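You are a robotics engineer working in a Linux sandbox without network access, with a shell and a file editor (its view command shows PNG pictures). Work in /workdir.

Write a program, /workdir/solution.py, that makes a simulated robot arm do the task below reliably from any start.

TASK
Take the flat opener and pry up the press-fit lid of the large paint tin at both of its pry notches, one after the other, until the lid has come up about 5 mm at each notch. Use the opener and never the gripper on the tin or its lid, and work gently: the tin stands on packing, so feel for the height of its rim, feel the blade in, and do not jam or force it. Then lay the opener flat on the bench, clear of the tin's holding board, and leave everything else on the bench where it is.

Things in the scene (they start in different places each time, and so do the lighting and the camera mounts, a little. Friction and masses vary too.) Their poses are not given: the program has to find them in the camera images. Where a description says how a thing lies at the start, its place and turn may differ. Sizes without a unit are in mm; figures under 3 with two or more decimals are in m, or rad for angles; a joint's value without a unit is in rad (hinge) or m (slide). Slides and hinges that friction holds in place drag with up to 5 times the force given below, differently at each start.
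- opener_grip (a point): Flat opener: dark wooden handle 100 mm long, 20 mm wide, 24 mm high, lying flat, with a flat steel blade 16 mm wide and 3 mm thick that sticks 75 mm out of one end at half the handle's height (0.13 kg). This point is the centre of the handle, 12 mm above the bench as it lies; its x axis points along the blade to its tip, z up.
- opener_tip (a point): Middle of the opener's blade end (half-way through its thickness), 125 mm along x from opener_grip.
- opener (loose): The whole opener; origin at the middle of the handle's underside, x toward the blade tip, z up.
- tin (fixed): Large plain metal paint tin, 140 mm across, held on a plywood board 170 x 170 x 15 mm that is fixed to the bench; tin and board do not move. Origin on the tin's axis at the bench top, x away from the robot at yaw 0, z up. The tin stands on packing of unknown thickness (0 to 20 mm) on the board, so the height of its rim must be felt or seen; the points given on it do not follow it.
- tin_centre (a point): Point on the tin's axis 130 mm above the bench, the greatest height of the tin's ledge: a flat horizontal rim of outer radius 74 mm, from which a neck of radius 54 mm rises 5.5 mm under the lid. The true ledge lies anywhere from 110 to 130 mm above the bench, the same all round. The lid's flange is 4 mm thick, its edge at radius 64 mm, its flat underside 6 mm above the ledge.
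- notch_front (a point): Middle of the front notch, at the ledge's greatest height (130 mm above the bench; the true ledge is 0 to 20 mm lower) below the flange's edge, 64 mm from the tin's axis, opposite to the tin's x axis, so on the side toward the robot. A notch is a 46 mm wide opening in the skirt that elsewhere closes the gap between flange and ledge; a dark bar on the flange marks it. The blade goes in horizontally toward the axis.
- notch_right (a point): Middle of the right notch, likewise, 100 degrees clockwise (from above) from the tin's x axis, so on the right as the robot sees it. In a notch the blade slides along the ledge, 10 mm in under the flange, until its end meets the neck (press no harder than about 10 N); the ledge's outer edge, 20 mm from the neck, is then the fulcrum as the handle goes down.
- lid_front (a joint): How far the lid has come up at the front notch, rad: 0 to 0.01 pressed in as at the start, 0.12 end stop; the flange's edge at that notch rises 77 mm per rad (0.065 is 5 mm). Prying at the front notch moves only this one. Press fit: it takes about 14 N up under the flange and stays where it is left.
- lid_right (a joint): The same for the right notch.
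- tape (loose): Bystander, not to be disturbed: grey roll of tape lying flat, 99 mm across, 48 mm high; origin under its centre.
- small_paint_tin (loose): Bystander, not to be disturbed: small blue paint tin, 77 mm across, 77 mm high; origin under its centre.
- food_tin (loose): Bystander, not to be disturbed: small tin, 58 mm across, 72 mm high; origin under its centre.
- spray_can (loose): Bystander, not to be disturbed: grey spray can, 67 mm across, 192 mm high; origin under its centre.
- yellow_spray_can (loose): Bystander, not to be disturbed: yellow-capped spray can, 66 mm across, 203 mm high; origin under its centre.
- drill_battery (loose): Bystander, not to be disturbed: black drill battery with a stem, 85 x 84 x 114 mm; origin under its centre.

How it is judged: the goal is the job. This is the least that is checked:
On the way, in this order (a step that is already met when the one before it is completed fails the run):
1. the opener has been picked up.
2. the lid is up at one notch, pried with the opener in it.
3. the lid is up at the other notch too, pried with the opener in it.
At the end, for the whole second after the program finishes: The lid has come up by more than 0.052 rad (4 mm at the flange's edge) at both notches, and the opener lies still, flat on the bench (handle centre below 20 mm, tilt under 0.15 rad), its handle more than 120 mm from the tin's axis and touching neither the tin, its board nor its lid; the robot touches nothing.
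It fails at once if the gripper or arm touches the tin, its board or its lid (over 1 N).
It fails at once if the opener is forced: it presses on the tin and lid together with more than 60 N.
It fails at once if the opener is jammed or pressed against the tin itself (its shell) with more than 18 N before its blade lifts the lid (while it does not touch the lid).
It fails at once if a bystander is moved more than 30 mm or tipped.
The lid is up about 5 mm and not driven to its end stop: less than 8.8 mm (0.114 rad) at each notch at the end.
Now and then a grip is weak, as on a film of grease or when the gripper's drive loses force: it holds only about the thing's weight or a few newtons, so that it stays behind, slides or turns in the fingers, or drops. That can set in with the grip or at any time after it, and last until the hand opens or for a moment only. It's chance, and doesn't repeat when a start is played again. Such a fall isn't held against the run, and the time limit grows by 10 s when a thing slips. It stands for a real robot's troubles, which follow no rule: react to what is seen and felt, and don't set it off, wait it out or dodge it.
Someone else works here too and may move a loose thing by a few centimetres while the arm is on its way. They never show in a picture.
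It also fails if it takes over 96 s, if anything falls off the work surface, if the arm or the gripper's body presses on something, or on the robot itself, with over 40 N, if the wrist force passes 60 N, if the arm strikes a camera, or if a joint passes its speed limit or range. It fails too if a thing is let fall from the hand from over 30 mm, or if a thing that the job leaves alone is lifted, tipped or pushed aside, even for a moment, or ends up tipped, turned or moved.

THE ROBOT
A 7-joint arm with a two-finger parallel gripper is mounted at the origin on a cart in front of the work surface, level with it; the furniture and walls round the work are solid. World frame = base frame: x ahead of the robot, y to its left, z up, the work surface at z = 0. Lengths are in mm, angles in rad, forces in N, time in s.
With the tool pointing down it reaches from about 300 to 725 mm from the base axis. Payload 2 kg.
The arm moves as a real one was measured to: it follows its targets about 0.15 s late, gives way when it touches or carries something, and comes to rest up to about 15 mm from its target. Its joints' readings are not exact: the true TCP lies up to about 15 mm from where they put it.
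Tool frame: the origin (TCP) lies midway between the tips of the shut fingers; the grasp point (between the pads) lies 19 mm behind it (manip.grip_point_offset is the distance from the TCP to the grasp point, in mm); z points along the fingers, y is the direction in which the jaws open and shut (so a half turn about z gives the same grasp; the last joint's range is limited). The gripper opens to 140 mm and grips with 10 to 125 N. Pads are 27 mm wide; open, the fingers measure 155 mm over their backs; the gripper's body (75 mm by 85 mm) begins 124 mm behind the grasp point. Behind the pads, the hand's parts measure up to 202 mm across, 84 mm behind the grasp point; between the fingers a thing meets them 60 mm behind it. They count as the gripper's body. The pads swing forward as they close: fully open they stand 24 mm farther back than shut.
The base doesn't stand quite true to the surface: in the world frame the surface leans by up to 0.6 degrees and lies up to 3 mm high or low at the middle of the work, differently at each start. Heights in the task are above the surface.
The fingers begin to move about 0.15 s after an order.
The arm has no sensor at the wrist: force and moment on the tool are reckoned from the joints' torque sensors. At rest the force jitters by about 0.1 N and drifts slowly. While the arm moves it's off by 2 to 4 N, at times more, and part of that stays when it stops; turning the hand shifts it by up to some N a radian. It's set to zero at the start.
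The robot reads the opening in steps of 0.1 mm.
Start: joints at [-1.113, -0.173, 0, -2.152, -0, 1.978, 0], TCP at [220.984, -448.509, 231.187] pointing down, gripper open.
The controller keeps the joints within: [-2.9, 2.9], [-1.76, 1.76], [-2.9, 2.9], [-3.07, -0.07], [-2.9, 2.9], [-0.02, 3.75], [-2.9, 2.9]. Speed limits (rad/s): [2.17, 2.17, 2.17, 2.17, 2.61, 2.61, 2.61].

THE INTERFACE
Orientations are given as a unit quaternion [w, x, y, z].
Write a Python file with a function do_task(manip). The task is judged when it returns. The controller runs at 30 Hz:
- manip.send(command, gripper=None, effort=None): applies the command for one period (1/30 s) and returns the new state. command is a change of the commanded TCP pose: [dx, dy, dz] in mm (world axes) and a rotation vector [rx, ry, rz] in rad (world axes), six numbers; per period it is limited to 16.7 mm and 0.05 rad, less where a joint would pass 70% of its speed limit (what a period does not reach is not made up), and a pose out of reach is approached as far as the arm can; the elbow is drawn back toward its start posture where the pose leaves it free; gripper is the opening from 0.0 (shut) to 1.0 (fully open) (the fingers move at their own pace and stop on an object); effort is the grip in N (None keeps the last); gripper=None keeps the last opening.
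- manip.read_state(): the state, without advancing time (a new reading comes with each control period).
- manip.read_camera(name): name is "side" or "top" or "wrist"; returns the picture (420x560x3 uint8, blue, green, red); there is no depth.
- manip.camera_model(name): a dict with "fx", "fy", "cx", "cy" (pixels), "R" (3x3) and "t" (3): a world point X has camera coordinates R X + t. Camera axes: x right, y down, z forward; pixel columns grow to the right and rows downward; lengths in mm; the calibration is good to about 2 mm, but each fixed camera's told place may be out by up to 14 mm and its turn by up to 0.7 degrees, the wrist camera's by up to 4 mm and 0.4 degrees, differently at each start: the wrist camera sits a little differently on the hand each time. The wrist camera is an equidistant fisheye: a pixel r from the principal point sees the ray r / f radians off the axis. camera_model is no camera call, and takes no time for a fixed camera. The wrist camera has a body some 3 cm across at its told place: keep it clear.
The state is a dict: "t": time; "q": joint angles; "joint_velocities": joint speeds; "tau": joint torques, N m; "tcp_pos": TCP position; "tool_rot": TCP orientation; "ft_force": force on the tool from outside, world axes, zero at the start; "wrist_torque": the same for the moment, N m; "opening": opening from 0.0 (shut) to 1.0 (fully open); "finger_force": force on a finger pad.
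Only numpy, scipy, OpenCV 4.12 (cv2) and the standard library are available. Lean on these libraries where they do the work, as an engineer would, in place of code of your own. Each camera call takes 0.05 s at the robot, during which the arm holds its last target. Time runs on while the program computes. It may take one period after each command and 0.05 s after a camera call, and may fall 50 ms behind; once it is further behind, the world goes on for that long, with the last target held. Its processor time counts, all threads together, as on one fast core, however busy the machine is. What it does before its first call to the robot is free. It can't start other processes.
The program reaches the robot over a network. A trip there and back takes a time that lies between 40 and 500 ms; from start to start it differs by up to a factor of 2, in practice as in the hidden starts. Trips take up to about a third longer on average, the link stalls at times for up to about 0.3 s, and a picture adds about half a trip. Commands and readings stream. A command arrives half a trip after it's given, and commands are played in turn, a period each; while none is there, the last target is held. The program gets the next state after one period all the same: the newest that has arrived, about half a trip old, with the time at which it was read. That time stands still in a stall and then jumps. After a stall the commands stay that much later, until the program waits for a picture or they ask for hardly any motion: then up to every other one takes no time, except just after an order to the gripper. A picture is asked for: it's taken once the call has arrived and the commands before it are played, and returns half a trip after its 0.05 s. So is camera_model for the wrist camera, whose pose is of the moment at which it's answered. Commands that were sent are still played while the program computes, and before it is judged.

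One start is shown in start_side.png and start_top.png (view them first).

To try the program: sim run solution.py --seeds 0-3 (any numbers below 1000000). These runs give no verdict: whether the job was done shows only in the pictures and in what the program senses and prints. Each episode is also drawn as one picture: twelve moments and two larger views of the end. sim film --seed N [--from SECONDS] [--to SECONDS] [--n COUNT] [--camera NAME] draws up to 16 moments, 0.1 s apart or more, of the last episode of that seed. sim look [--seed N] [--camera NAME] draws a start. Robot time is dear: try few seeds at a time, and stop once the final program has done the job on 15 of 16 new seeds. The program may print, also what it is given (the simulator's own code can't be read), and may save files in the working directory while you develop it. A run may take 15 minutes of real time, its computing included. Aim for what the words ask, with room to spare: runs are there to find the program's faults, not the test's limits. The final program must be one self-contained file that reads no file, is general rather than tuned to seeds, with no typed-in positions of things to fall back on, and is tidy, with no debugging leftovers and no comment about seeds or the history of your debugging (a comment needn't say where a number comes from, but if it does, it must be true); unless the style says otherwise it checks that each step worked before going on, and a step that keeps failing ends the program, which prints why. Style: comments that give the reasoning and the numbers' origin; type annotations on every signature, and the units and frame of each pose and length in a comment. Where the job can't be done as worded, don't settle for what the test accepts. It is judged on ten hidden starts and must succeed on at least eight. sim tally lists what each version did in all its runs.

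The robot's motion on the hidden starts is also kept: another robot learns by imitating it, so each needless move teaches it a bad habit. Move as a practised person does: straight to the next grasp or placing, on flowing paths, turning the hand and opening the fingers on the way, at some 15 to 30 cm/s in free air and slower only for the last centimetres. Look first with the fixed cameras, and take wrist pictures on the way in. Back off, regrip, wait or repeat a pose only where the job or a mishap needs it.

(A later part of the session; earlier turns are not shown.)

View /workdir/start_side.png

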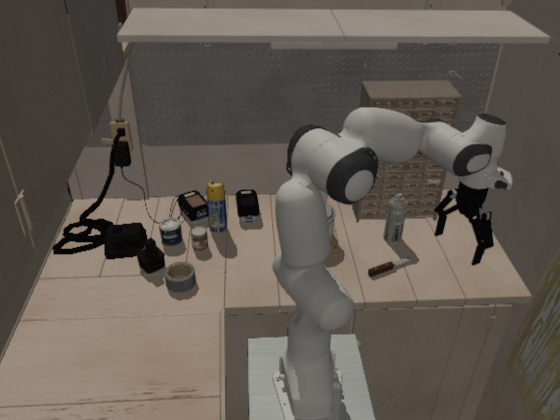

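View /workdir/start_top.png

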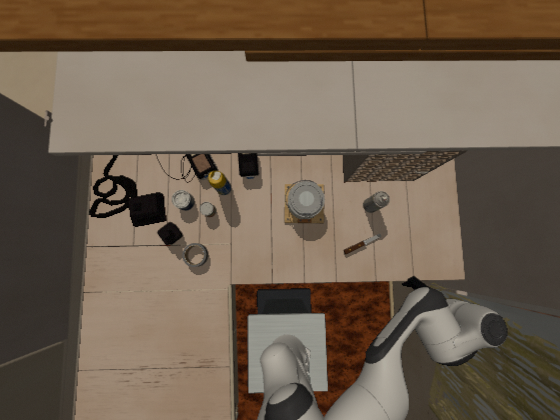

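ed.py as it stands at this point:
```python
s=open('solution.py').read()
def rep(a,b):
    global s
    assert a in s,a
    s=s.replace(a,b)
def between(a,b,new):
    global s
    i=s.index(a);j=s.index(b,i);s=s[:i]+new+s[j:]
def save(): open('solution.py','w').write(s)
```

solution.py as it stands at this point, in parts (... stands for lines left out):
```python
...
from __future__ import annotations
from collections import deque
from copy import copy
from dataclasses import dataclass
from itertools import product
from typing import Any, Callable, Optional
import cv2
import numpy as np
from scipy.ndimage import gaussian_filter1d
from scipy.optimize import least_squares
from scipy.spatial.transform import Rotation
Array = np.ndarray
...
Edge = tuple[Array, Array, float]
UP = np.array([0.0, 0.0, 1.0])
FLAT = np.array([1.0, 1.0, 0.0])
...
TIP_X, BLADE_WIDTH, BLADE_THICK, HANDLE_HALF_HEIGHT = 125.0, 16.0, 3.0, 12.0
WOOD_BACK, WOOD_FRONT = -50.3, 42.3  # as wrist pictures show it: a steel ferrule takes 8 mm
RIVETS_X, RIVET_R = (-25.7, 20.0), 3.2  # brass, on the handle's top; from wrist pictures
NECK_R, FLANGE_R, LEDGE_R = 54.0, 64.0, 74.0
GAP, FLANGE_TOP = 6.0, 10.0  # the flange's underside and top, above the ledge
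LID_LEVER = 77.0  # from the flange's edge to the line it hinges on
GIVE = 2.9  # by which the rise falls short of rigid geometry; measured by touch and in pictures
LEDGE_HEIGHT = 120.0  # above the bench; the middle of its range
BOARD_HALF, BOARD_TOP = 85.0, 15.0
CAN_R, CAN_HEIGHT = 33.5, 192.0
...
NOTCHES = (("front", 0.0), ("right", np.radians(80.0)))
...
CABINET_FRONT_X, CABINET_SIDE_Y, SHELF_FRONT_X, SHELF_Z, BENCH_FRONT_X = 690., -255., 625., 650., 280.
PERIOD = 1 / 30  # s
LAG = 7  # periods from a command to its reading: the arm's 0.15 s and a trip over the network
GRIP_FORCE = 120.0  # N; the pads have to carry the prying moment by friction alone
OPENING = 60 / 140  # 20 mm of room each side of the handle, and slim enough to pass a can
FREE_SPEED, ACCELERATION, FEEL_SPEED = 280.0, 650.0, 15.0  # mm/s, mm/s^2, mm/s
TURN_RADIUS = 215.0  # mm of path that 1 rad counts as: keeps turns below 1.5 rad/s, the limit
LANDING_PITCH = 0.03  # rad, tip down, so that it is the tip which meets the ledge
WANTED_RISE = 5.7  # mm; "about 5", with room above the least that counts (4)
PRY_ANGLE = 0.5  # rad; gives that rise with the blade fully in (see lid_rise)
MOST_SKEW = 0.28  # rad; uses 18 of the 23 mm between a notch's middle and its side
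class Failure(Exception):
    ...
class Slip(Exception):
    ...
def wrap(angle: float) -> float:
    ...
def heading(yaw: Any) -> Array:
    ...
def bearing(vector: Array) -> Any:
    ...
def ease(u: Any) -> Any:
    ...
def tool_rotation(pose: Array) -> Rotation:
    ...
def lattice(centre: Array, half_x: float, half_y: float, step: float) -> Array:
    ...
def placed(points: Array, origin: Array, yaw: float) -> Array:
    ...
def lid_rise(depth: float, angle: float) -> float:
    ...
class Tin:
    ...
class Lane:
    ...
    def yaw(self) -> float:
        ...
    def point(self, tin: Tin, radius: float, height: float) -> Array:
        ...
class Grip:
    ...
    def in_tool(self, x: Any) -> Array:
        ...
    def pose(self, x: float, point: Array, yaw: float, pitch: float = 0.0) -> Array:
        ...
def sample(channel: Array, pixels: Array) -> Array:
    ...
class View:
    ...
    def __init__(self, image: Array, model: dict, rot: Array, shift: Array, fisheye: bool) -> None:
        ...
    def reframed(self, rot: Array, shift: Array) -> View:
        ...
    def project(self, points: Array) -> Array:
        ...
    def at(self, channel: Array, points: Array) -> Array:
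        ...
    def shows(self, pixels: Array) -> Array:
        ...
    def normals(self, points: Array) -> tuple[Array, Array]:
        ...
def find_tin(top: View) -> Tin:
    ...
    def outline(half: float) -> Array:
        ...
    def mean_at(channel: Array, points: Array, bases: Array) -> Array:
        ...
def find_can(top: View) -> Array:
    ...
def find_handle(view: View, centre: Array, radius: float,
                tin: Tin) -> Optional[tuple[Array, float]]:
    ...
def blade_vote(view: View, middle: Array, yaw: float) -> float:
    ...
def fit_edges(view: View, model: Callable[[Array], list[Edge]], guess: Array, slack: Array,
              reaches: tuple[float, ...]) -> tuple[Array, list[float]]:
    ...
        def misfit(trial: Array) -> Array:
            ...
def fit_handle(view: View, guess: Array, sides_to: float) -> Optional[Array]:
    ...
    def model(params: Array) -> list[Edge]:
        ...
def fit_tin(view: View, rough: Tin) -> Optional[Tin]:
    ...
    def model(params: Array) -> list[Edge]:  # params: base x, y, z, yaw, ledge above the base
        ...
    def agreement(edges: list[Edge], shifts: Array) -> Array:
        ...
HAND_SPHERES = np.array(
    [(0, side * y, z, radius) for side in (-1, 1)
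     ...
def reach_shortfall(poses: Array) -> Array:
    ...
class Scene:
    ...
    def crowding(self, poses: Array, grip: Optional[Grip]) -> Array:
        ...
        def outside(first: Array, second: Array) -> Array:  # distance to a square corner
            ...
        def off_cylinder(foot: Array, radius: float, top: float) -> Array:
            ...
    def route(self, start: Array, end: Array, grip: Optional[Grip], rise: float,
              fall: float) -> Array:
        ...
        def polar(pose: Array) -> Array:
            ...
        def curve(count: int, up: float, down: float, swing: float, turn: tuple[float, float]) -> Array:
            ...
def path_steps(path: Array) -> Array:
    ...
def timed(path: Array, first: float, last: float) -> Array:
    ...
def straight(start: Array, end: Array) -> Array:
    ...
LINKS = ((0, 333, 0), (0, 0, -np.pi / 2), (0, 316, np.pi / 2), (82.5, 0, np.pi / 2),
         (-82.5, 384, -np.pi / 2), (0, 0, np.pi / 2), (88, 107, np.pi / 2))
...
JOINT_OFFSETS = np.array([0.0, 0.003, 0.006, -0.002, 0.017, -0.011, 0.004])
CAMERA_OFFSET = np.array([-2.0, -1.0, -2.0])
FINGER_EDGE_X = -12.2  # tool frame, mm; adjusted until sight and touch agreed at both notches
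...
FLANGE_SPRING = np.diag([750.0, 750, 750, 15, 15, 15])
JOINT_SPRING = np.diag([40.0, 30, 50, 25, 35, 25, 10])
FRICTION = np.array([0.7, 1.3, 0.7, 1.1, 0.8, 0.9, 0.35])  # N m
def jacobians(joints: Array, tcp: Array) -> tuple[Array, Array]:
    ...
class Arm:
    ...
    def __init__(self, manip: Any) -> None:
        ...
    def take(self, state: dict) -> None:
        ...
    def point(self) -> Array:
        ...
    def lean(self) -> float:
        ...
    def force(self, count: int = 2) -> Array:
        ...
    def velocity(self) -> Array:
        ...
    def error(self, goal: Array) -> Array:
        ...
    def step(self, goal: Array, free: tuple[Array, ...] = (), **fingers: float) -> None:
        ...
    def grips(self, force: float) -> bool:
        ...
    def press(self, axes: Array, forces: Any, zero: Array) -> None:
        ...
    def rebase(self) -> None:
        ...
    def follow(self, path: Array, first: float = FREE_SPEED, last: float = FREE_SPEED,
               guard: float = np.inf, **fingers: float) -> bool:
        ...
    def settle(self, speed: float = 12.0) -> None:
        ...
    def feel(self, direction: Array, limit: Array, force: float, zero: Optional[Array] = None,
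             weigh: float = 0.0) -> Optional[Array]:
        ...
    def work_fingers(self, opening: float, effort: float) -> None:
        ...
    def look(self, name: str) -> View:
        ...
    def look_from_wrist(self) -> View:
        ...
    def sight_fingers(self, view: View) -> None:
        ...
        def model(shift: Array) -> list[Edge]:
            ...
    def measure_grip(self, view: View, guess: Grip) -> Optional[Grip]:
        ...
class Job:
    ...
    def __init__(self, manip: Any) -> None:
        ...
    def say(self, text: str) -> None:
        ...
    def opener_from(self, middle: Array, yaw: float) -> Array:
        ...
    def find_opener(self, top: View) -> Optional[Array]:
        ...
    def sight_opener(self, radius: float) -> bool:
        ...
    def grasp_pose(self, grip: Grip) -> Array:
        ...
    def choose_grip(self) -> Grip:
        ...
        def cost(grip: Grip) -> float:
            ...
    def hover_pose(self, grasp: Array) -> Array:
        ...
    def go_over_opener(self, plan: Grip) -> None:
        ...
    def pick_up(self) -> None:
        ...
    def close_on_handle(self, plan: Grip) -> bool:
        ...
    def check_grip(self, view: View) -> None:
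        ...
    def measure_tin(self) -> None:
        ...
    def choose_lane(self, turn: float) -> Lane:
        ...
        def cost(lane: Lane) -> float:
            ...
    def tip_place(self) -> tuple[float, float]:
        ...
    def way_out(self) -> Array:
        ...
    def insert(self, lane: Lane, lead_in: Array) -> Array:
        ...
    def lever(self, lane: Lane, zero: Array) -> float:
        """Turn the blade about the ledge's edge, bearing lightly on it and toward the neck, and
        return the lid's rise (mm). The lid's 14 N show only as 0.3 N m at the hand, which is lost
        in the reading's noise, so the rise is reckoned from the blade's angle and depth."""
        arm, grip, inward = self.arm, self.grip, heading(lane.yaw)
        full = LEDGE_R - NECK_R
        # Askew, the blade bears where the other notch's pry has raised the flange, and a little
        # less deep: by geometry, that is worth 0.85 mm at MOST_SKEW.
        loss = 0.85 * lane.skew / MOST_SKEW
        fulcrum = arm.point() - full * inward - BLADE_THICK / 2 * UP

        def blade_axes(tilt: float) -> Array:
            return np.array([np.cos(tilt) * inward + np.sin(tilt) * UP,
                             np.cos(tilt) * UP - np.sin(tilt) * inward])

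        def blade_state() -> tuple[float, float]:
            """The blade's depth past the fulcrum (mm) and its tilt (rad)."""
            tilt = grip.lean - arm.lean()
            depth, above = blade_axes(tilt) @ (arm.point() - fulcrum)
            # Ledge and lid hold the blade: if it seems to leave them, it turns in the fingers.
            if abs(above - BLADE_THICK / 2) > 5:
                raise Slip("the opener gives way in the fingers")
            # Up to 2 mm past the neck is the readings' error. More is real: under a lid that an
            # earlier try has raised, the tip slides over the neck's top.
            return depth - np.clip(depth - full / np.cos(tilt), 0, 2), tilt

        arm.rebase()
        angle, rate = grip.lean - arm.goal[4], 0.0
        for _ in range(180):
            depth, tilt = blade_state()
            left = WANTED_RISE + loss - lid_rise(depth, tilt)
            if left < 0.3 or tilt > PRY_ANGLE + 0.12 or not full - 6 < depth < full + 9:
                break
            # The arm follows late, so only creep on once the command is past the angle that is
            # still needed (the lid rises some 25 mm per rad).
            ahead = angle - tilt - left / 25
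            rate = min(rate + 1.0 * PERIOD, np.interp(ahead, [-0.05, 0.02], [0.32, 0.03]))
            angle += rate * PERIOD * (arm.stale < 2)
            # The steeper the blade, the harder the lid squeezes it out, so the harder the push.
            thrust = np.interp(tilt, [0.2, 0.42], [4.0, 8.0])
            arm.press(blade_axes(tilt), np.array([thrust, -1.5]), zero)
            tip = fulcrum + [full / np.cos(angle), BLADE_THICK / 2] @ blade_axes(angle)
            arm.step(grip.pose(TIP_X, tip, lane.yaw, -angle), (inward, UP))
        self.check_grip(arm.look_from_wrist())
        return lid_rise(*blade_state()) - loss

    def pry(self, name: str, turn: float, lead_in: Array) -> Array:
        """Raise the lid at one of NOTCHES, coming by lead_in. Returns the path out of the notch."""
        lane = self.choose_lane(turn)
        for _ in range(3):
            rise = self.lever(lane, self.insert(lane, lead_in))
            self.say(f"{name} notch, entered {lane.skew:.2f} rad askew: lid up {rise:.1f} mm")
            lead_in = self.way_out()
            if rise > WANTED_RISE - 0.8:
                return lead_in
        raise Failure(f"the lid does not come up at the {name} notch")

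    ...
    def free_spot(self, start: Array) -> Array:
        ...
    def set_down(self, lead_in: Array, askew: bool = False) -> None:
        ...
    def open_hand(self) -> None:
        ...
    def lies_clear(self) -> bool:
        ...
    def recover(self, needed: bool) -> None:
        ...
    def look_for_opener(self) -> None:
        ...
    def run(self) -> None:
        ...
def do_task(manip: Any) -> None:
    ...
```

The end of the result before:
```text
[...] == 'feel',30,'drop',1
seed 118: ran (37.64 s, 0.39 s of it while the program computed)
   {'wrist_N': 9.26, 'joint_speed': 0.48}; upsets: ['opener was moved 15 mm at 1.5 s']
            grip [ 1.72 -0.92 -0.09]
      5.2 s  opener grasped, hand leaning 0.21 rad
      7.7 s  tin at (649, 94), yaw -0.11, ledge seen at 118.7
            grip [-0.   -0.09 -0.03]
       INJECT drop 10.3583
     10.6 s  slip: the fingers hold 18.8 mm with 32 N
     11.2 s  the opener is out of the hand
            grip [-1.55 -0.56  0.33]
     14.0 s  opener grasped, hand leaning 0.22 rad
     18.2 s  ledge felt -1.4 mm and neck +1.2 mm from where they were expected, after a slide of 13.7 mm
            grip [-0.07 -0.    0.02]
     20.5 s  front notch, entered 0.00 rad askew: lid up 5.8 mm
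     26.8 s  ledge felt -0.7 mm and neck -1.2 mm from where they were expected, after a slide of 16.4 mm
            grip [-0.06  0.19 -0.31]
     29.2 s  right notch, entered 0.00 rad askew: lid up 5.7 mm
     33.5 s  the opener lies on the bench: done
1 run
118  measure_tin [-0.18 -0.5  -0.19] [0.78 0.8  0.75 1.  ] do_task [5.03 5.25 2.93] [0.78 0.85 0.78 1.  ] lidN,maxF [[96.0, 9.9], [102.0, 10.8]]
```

```bash
cd /workdir && python3 - <<'P'
from ed import *
rep('''        # Askew, the blade bears where the other notch's pry has raised the flange, and a little
        # less deep: by geometry, that is worth 0.85 mm at MOST_SKEW.
''','''        # Askew in the right notch, the blade bears nearer the front, where the flange is already
        # higher, and a little less deep: by geometry, that costs 0.85 mm at MOST_SKEW.
''')
rep('''            self.say(f"{name} notch, entered {lane.skew:.2f} rad askew: lid up {rise:.1f} mm")''','''            self.say(f"{name} notch (skew {lane.skew:.2f} rad): lid up {rise:.1f} mm, as reckoned")''')
save()
P
awk 'length>104{print FNR": "length}' solution.py; python3 -m pyflakes solution.py; python3 - <<'P'
import ast
t=ast.parse(open('/workdir/solution.py').read())
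for n in ast.walk(t):
    if isinstance(n,ast.FunctionDef):
        a=n.args
        if n.returns is None or any(x.annotation is None and x.arg!='self' for x in a.args+a.kwonlyargs+[y for y in(a.kwarg,a.vararg) if y]): print(n.name)
P
sim run solution.py --seeds 200-207 | sed 's/peaks (forces smoothed.*limit)://' | grep -v printed:
```

```text
seed 200: ran (30.84 s, 0.18 s of it while the program computed)
   {'wrist_N': 10.08, 'joint_speed': 0.53}
      6.3 s  opener grasped, hand leaning 0.29 rad
      9.4 s  tin at (630, -35), yaw 0.12, ledge seen at 111.8
     14.2 s  ledge felt +0.9 mm and neck +0.1 mm from where they were expected, after a slide of 14.3 mm
     16.8 s  front notch (skew 0.00 rad): lid up 5.5 mm, as reckoned
     22.3 s  ledge felt +1.4 mm and neck +1.9 mm from where they were expected, after a slide of 14.1 mm
     24.9 s  right notch (skew 0.07 rad): lid up 5.6 mm, as reckoned
     29.5 s  the opener lies on the bench: done
seed 201: ran (28.56 s, 0.47 s of it while the program computed)
   {'wrist_N': 10.15, 'joint_speed': 0.44}
      5.1 s  opener grasped, hand leaning 0.21 rad
      7.2 s  tin at (653, 47), yaw 0.03, ledge seen at 126.9
     11.9 s  ledge felt -2.6 mm and neck +1.8 mm from where they were expected, after a slide of 12.4 mm
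     14.3 s  front notch (skew 0.00 rad): lid up 5.7 mm, as reckoned
     20.1 s  ledge felt +0.4 mm and neck +0.1 mm from where they were expected, after a slide of 14.7 mm
     22.9 s  right notch (skew 0.00 rad): lid up 5.7 mm, as reckoned
     27.2 s  the opener lies on the bench: done
seed 202: ran (27.38 s, 0.39 s of it while the program computed)
   {'wrist_N': 9.07, 'joint_speed': 0.53}
      4.7 s  opener grasped, hand leaning 0.31 rad
      6.7 s  tin at (520, -76), yaw -0.45, ledge seen at 111.6
     11.5 s  ledge felt -1.8 mm and neck -1.1 mm from where they were expected, after a slide of 16.0 mm
     13.8 s  front notch (skew 0.07 rad): lid up 5.8 mm, as reckoned
     19.5 s  ledge felt -0.1 mm and neck +0.8 mm from where they were expected, after a slide of 14.4 mm
     21.7 s  right notch (skew 0.00 rad): lid up 5.8 mm, as reckoned
     26.1 s  the opener lies on the bench: done
seed 203: ran (34.82 s, 0.31 s of it while the program computed)
   {'wrist_N': 13.01, 'joint_speed': 0.47}; upsets: ['opener was moved 23 mm at 1.9 s']
      5.2 s  the grip is weak
      6.5 s  opener grasped, hand leaning 0.22 rad
      8.1 s  slip: the fingers hold 17.6 mm with 51 N
     11.9 s  opener grasped, hand leaning 0.22 rad
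     13.3 s  tin at (591, -79), yaw -0.29, ledge seen at 124.1
     18.2 s  ledge felt -2.0 mm and neck +0.5 mm from where they were expected, after a slide of 14.1 mm
     20.8 s  front notch (skew 0.00 rad): lid up 5.9 mm, as reckoned
     26.7 s  ledge felt +0.4 mm and neck +0.2 mm from where they were expected, after a slide of 15.4 mm
     29.3 s  right notch (skew 0.00 rad): lid up 5.7 mm, as reckoned
     33.4 s  the opener lies on the bench: done
seed 204: ran (29.43 s, 0.32 s of it while the program computed)
   {'wrist_N': 10.76, 'joint_speed': 0.44}
      5.4 s  opener grasped, hand leaning 0.22 rad
      8.0 s  tin at (581, 186), yaw 0.25, ledge seen at 132.3
     12.8 s  ledge felt -1.7 mm and neck -0.4 mm from where they were expected, after a slide of 14.1 mm
     15.2 s  front notch (skew 0.00 rad): lid up 5.7 mm, as reckoned
     21.3 s  ledge felt +0.6 mm and neck -0.5 mm from where they were expected, after a slide of 15.8 mm
     23.7 s  right notch (skew 0.00 rad): lid up 5.6 mm, as reckoned
     28.1 s  the opener lies on the bench: done
seed 205: ran (27.07 s, 0.3 s of it while the program computed)
   {'wrist_N': 9.55, 'joint_speed': 0.44}; upsets: ['opener was moved 21 mm at 1.5 s']
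      4.5 s  opener grasped, hand leaning 0.30 rad
      6.5 s  tin at (530, 38), yaw 0.32, ledge seen at 121.0
     11.3 s  ledge felt -2.8 mm and neck -0.5 mm from where they were expected, after a slide of 14.6 mm
     13.7 s  front notch (skew 0.00 rad): lid up 5.7 mm, as reckoned
     19.3 s  ledge felt +0.8 mm and neck -1.4 mm from where they were expected, after a slide of 15.9 mm
     21.6 s  right notch (skew 0.00 rad): lid up 5.8 mm, as reckoned
     25.8 s  the opener lies on the bench: done
seed 206: ran (29.67 s, 0.35 s of it while the program computed)
   {'wrist_N': 8.79, 'joint_speed': 0.54}; upsets: ['opener was moved 22 mm at 2.8 s']
      5.4 s  opener grasped, hand leaning 0.22 rad
      8.7 s  tin at (565, -13), yaw -0.43, ledge seen at 121.2
     13.4 s  ledge felt -0.5 mm and neck -2.1 mm from where they were expected, after a slide of 16.7 mm
     15.7 s  front notch (skew 0.00 rad): lid up 5.6 mm, as reckoned
     21.3 s  ledge felt +0.2 mm and neck -1.8 mm from where they were expected, after a slide of 16.8 mm
     23.6 s  right notch (skew 0.00 rad): lid up 5.8 mm, as reckoned
     28.3 s  the opener lies on the bench: done
seed 207: ran (29.85 s, 0.45 s of it while the program computed)
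   {'wrist_N': 9.1, 'joint_speed': 0.55}; upsets: ['opener was moved 16 mm at 1.4 s']
      5.8 s  opener grasped, hand leaning 0.21 rad
      9.0 s  tin at (578, -5), yaw 0.31, ledge seen at 126.0
     13.7 s  ledge felt +0.5 mm and neck -0.8 mm from where they were expected, after a slide of 14.5 mm
     16.0 s  front notch (skew 0.00 rad): lid up 5.8 mm, as reckoned
     21.6 s  ledge felt +0.4 mm and neck +0.9 mm from where they were expected, after a slide of 13.8 mm
     23.8 s  right notch (skew 0.07 rad): lid up 5.7 mm, as reckoned
     28.5 s  the opener lies on the bench: done
seed 200 drawn, picture: /workdir/pics/film_96_200.png
seed 201 drawn, picture: /workdir/pics/film_96_201.png
seed 202 drawn, picture: /workdir/pics/film_96_202.png
seed 203 drawn, picture: /workdir/pics/film_96_203.png
seed 204 drawn, picture: /workdir/pics/film_96_204.png
seed 205 drawn, picture: /workdir/pics/film_96_205.png
seed 206 drawn, picture: /workdir/pics/film_96_206.png
seed 207 drawn, picture: /workdir/pics/film_96_207.png
8 run
```

```bash
cd /workdir && sim run solution.py --seeds 208-215 | sed 's/peaks (forces smoothed.*limit)://' | grep -v printed:
```

View /workdir/pics/film_96_203.png

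```text
seed 208: ran (29.3 s, 0.23 s of it while the program computed)
   {'wrist_N': 18.99, 'joint_speed': 0.56}
      4.5 s  opener grasped, hand leaning 0.36 rad
      7.1 s  tin at (645, 20), yaw 0.48, ledge seen at 118.7
     12.2 s  ledge felt -1.4 mm and neck +0.8 mm from where they were expected, after a slide of 14.7 mm
     15.0 s  front notch (skew 0.00 rad): lid up 5.8 mm, as reckoned
     20.9 s  ledge felt +0.2 mm and neck -0.7 mm from where they were expected, after a slide of 17.9 mm
     23.4 s  right notch (skew 0.00 rad): lid up 5.7 mm, as reckoned
     27.9 s  the opener lies on the bench: done
seed 209: ran (30.33 s, 0.2 s of it while the program computed)
   {'wrist_N': 9.54, 'joint_speed': 0.51}
      6.0 s  opener grasped, hand leaning 0.22 rad
      9.3 s  tin at (604, 68), yaw 0.24, ledge seen at 131.9
     13.9 s  ledge felt -0.6 mm and neck -1.1 mm from where they were expected, after a slide of 15.0 mm
     16.4 s  front notch (skew 0.00 rad): lid up 5.6 mm, as reckoned
     21.9 s  ledge felt +0.7 mm and neck +0.8 mm from where they were expected, after a slide of 13.4 mm
     24.2 s  right notch (skew 0.00 rad): lid up 5.7 mm, as reckoned
     29.0 s  the opener lies on the bench: done
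seed 210: ran (27.66 s, 0.24 s of it while the program computed)
   {'wrist_N': 10.76, 'joint_speed': 0.45}; upsets: ['opener was moved 23 mm at 2.2 s']
      5.0 s  opener grasped, hand leaning 0.29 rad
      7.3 s  tin at (537, 17), yaw -0.31, ledge seen at 126.7
     12.0 s  ledge felt -2.6 mm and neck -0.7 mm from where they were expected, after a slide of 15.6 mm
     14.3 s  front notch (skew 0.00 rad): lid up 5.7 mm, as reckoned
     19.8 s  ledge felt +0.5 mm and neck +2.3 mm from where they were expected, after a slide of 12.8 mm
     22.0 s  right notch (skew 0.00 rad): lid up 5.8 mm, as reckoned
     26.3 s  the opener lies on the bench: done
seed 211: ran (31.47 s, 0.34 s of it while the program computed)
   {'wrist_N': 8.62, 'joint_speed': 0.56}; upsets: ['opener was moved 22 mm at 3.5 s']
      6.8 s  opener grasped, hand leaning 0.21 rad
     10.3 s  tin at (608, 117), yaw 0.15, ledge seen at 112.5
     15.2 s  ledge felt -0.3 mm and neck -1.3 mm from where they were expected, after a slide of 13.4 mm
     17.9 s  front notch (skew 0.00 rad): lid up 5.8 mm, as reckoned
     23.5 s  ledge felt +0.6 mm and neck -0.3 mm from where they were expected, after a slide of 15.6 mm
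     25.9 s  right notch (skew 0.00 rad): lid up 5.8 mm, as reckoned
     30.1 s  the opener lies on the bench: done
seed 212: ran (30.13 s, 0.11 s of it while the program computed)
   {'wrist_N': 10.2, 'joint_speed': 0.47}
      5.7 s  opener grasped, hand leaning 0.22 rad
      9.2 s  tin at (586, 38), yaw -0.21, ledge seen at 119.7
     14.0 s  ledge felt -0.4 mm and neck +0.5 mm from where they were expected, after a slide of 13.9 mm
     16.3 s  front notch (skew 0.00 rad): lid up 5.7 mm, as reckoned
     22.0 s  ledge felt +1.3 mm and neck +0.4 mm from where they were expected, after a slide of 15.0 mm
     24.5 s  right notch (skew 0.00 rad): lid up 5.7 mm, as reckoned
     28.8 s  the opener lies on the bench: done
seed 213: ran (29.52 s, 0.29 s of it while the program computed)
   {'wrist_N': 9.84, 'joint_speed': 0.54}
      5.5 s  opener grasped, hand leaning 0.22 rad
      8.6 s  tin at (521, 54), yaw -0.42, ledge seen at 117.6
     13.2 s  ledge felt -0.2 mm and neck +0.5 mm from where they were expected, after a slide of 14.4 mm
     15.7 s  front notch (skew 0.00 rad): lid up 5.6 mm, as reckoned
     21.3 s  ledge felt +0.1 mm and neck -0.7 mm from where they were expected, after a slide of 16.8 mm
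     23.6 s  right notch (skew 0.00 rad): lid up 5.9 mm, as reckoned
     28.1 s  the opener lies on the bench: done
seed 214: ran (30.27 s, 0.19 s of it while the program computed)
   {'wrist_N': 9.36, 'joint_speed': 0.43}; upsets: ['opener was moved 24 mm at 1.4 s']
      5.2 s  the grip is weak
      6.7 s  opener grasped, hand leaning 0.31 rad
      9.0 s  tin at (554, 6), yaw 0.27, ledge seen at 122.9
     14.0 s  ledge felt -4.3 mm and neck +1.5 mm from where they were expected, after a slide of 13.0 mm
     16.7 s  front notch (skew 0.00 rad): lid up 5.7 mm, as reckoned
     22.3 s  ledge felt +0.7 mm and neck +0.3 mm from where they were expected, after a slide of 15.1 mm
     24.6 s  right notch (skew 0.00 rad): lid up 5.9 mm, as reckoned
     28.9 s  the opener lies on the bench: done
seed 215: ran (28.9 s, 0.36 s of it while the program computed)
   {'wrist_N': 9.59, 'joint_speed': 0.36}; upsets: ['opener was moved 25 mm at 1.4 s']
      5.2 s  opener grasped, hand leaning 0.36 rad
      7.5 s  tin at (596, 18), yaw 0.56, ledge seen at 127.8
     12.4 s  ledge felt +0.5 mm and neck -0.1 mm from where they were expected, after a slide of 14.8 mm
     14.8 s  front notch (skew 0.00 rad): lid up 5.6 mm, as reckoned
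     20.4 s  ledge felt -0.1 mm and neck +1.4 mm from where they were expected, after a slide of 15.0 mm
     22.9 s  right notch (skew 0.00 rad): lid up 5.8 mm, as reckoned
     27.5 s  the opener lies on the bench: done
seed 208 drawn, picture: /workdir/pics/film_104_208.png
seed 209 drawn, picture: /workdir/pics/film_104_209.png
seed 210 drawn, picture: /workdir/pics/film_104_210.png
seed 211 drawn, picture: /workdir/pics/film_104_211.png
seed 212 drawn, picture: /workdir/pics/film_104_212.png
seed 213 drawn, picture: /workdir/pics/film_104_213.png
seed 214 drawn, picture: /workdir/pics/film_104_214.png
seed 215 drawn, picture: /workdir/pics/film_104_215.png
8 run
```

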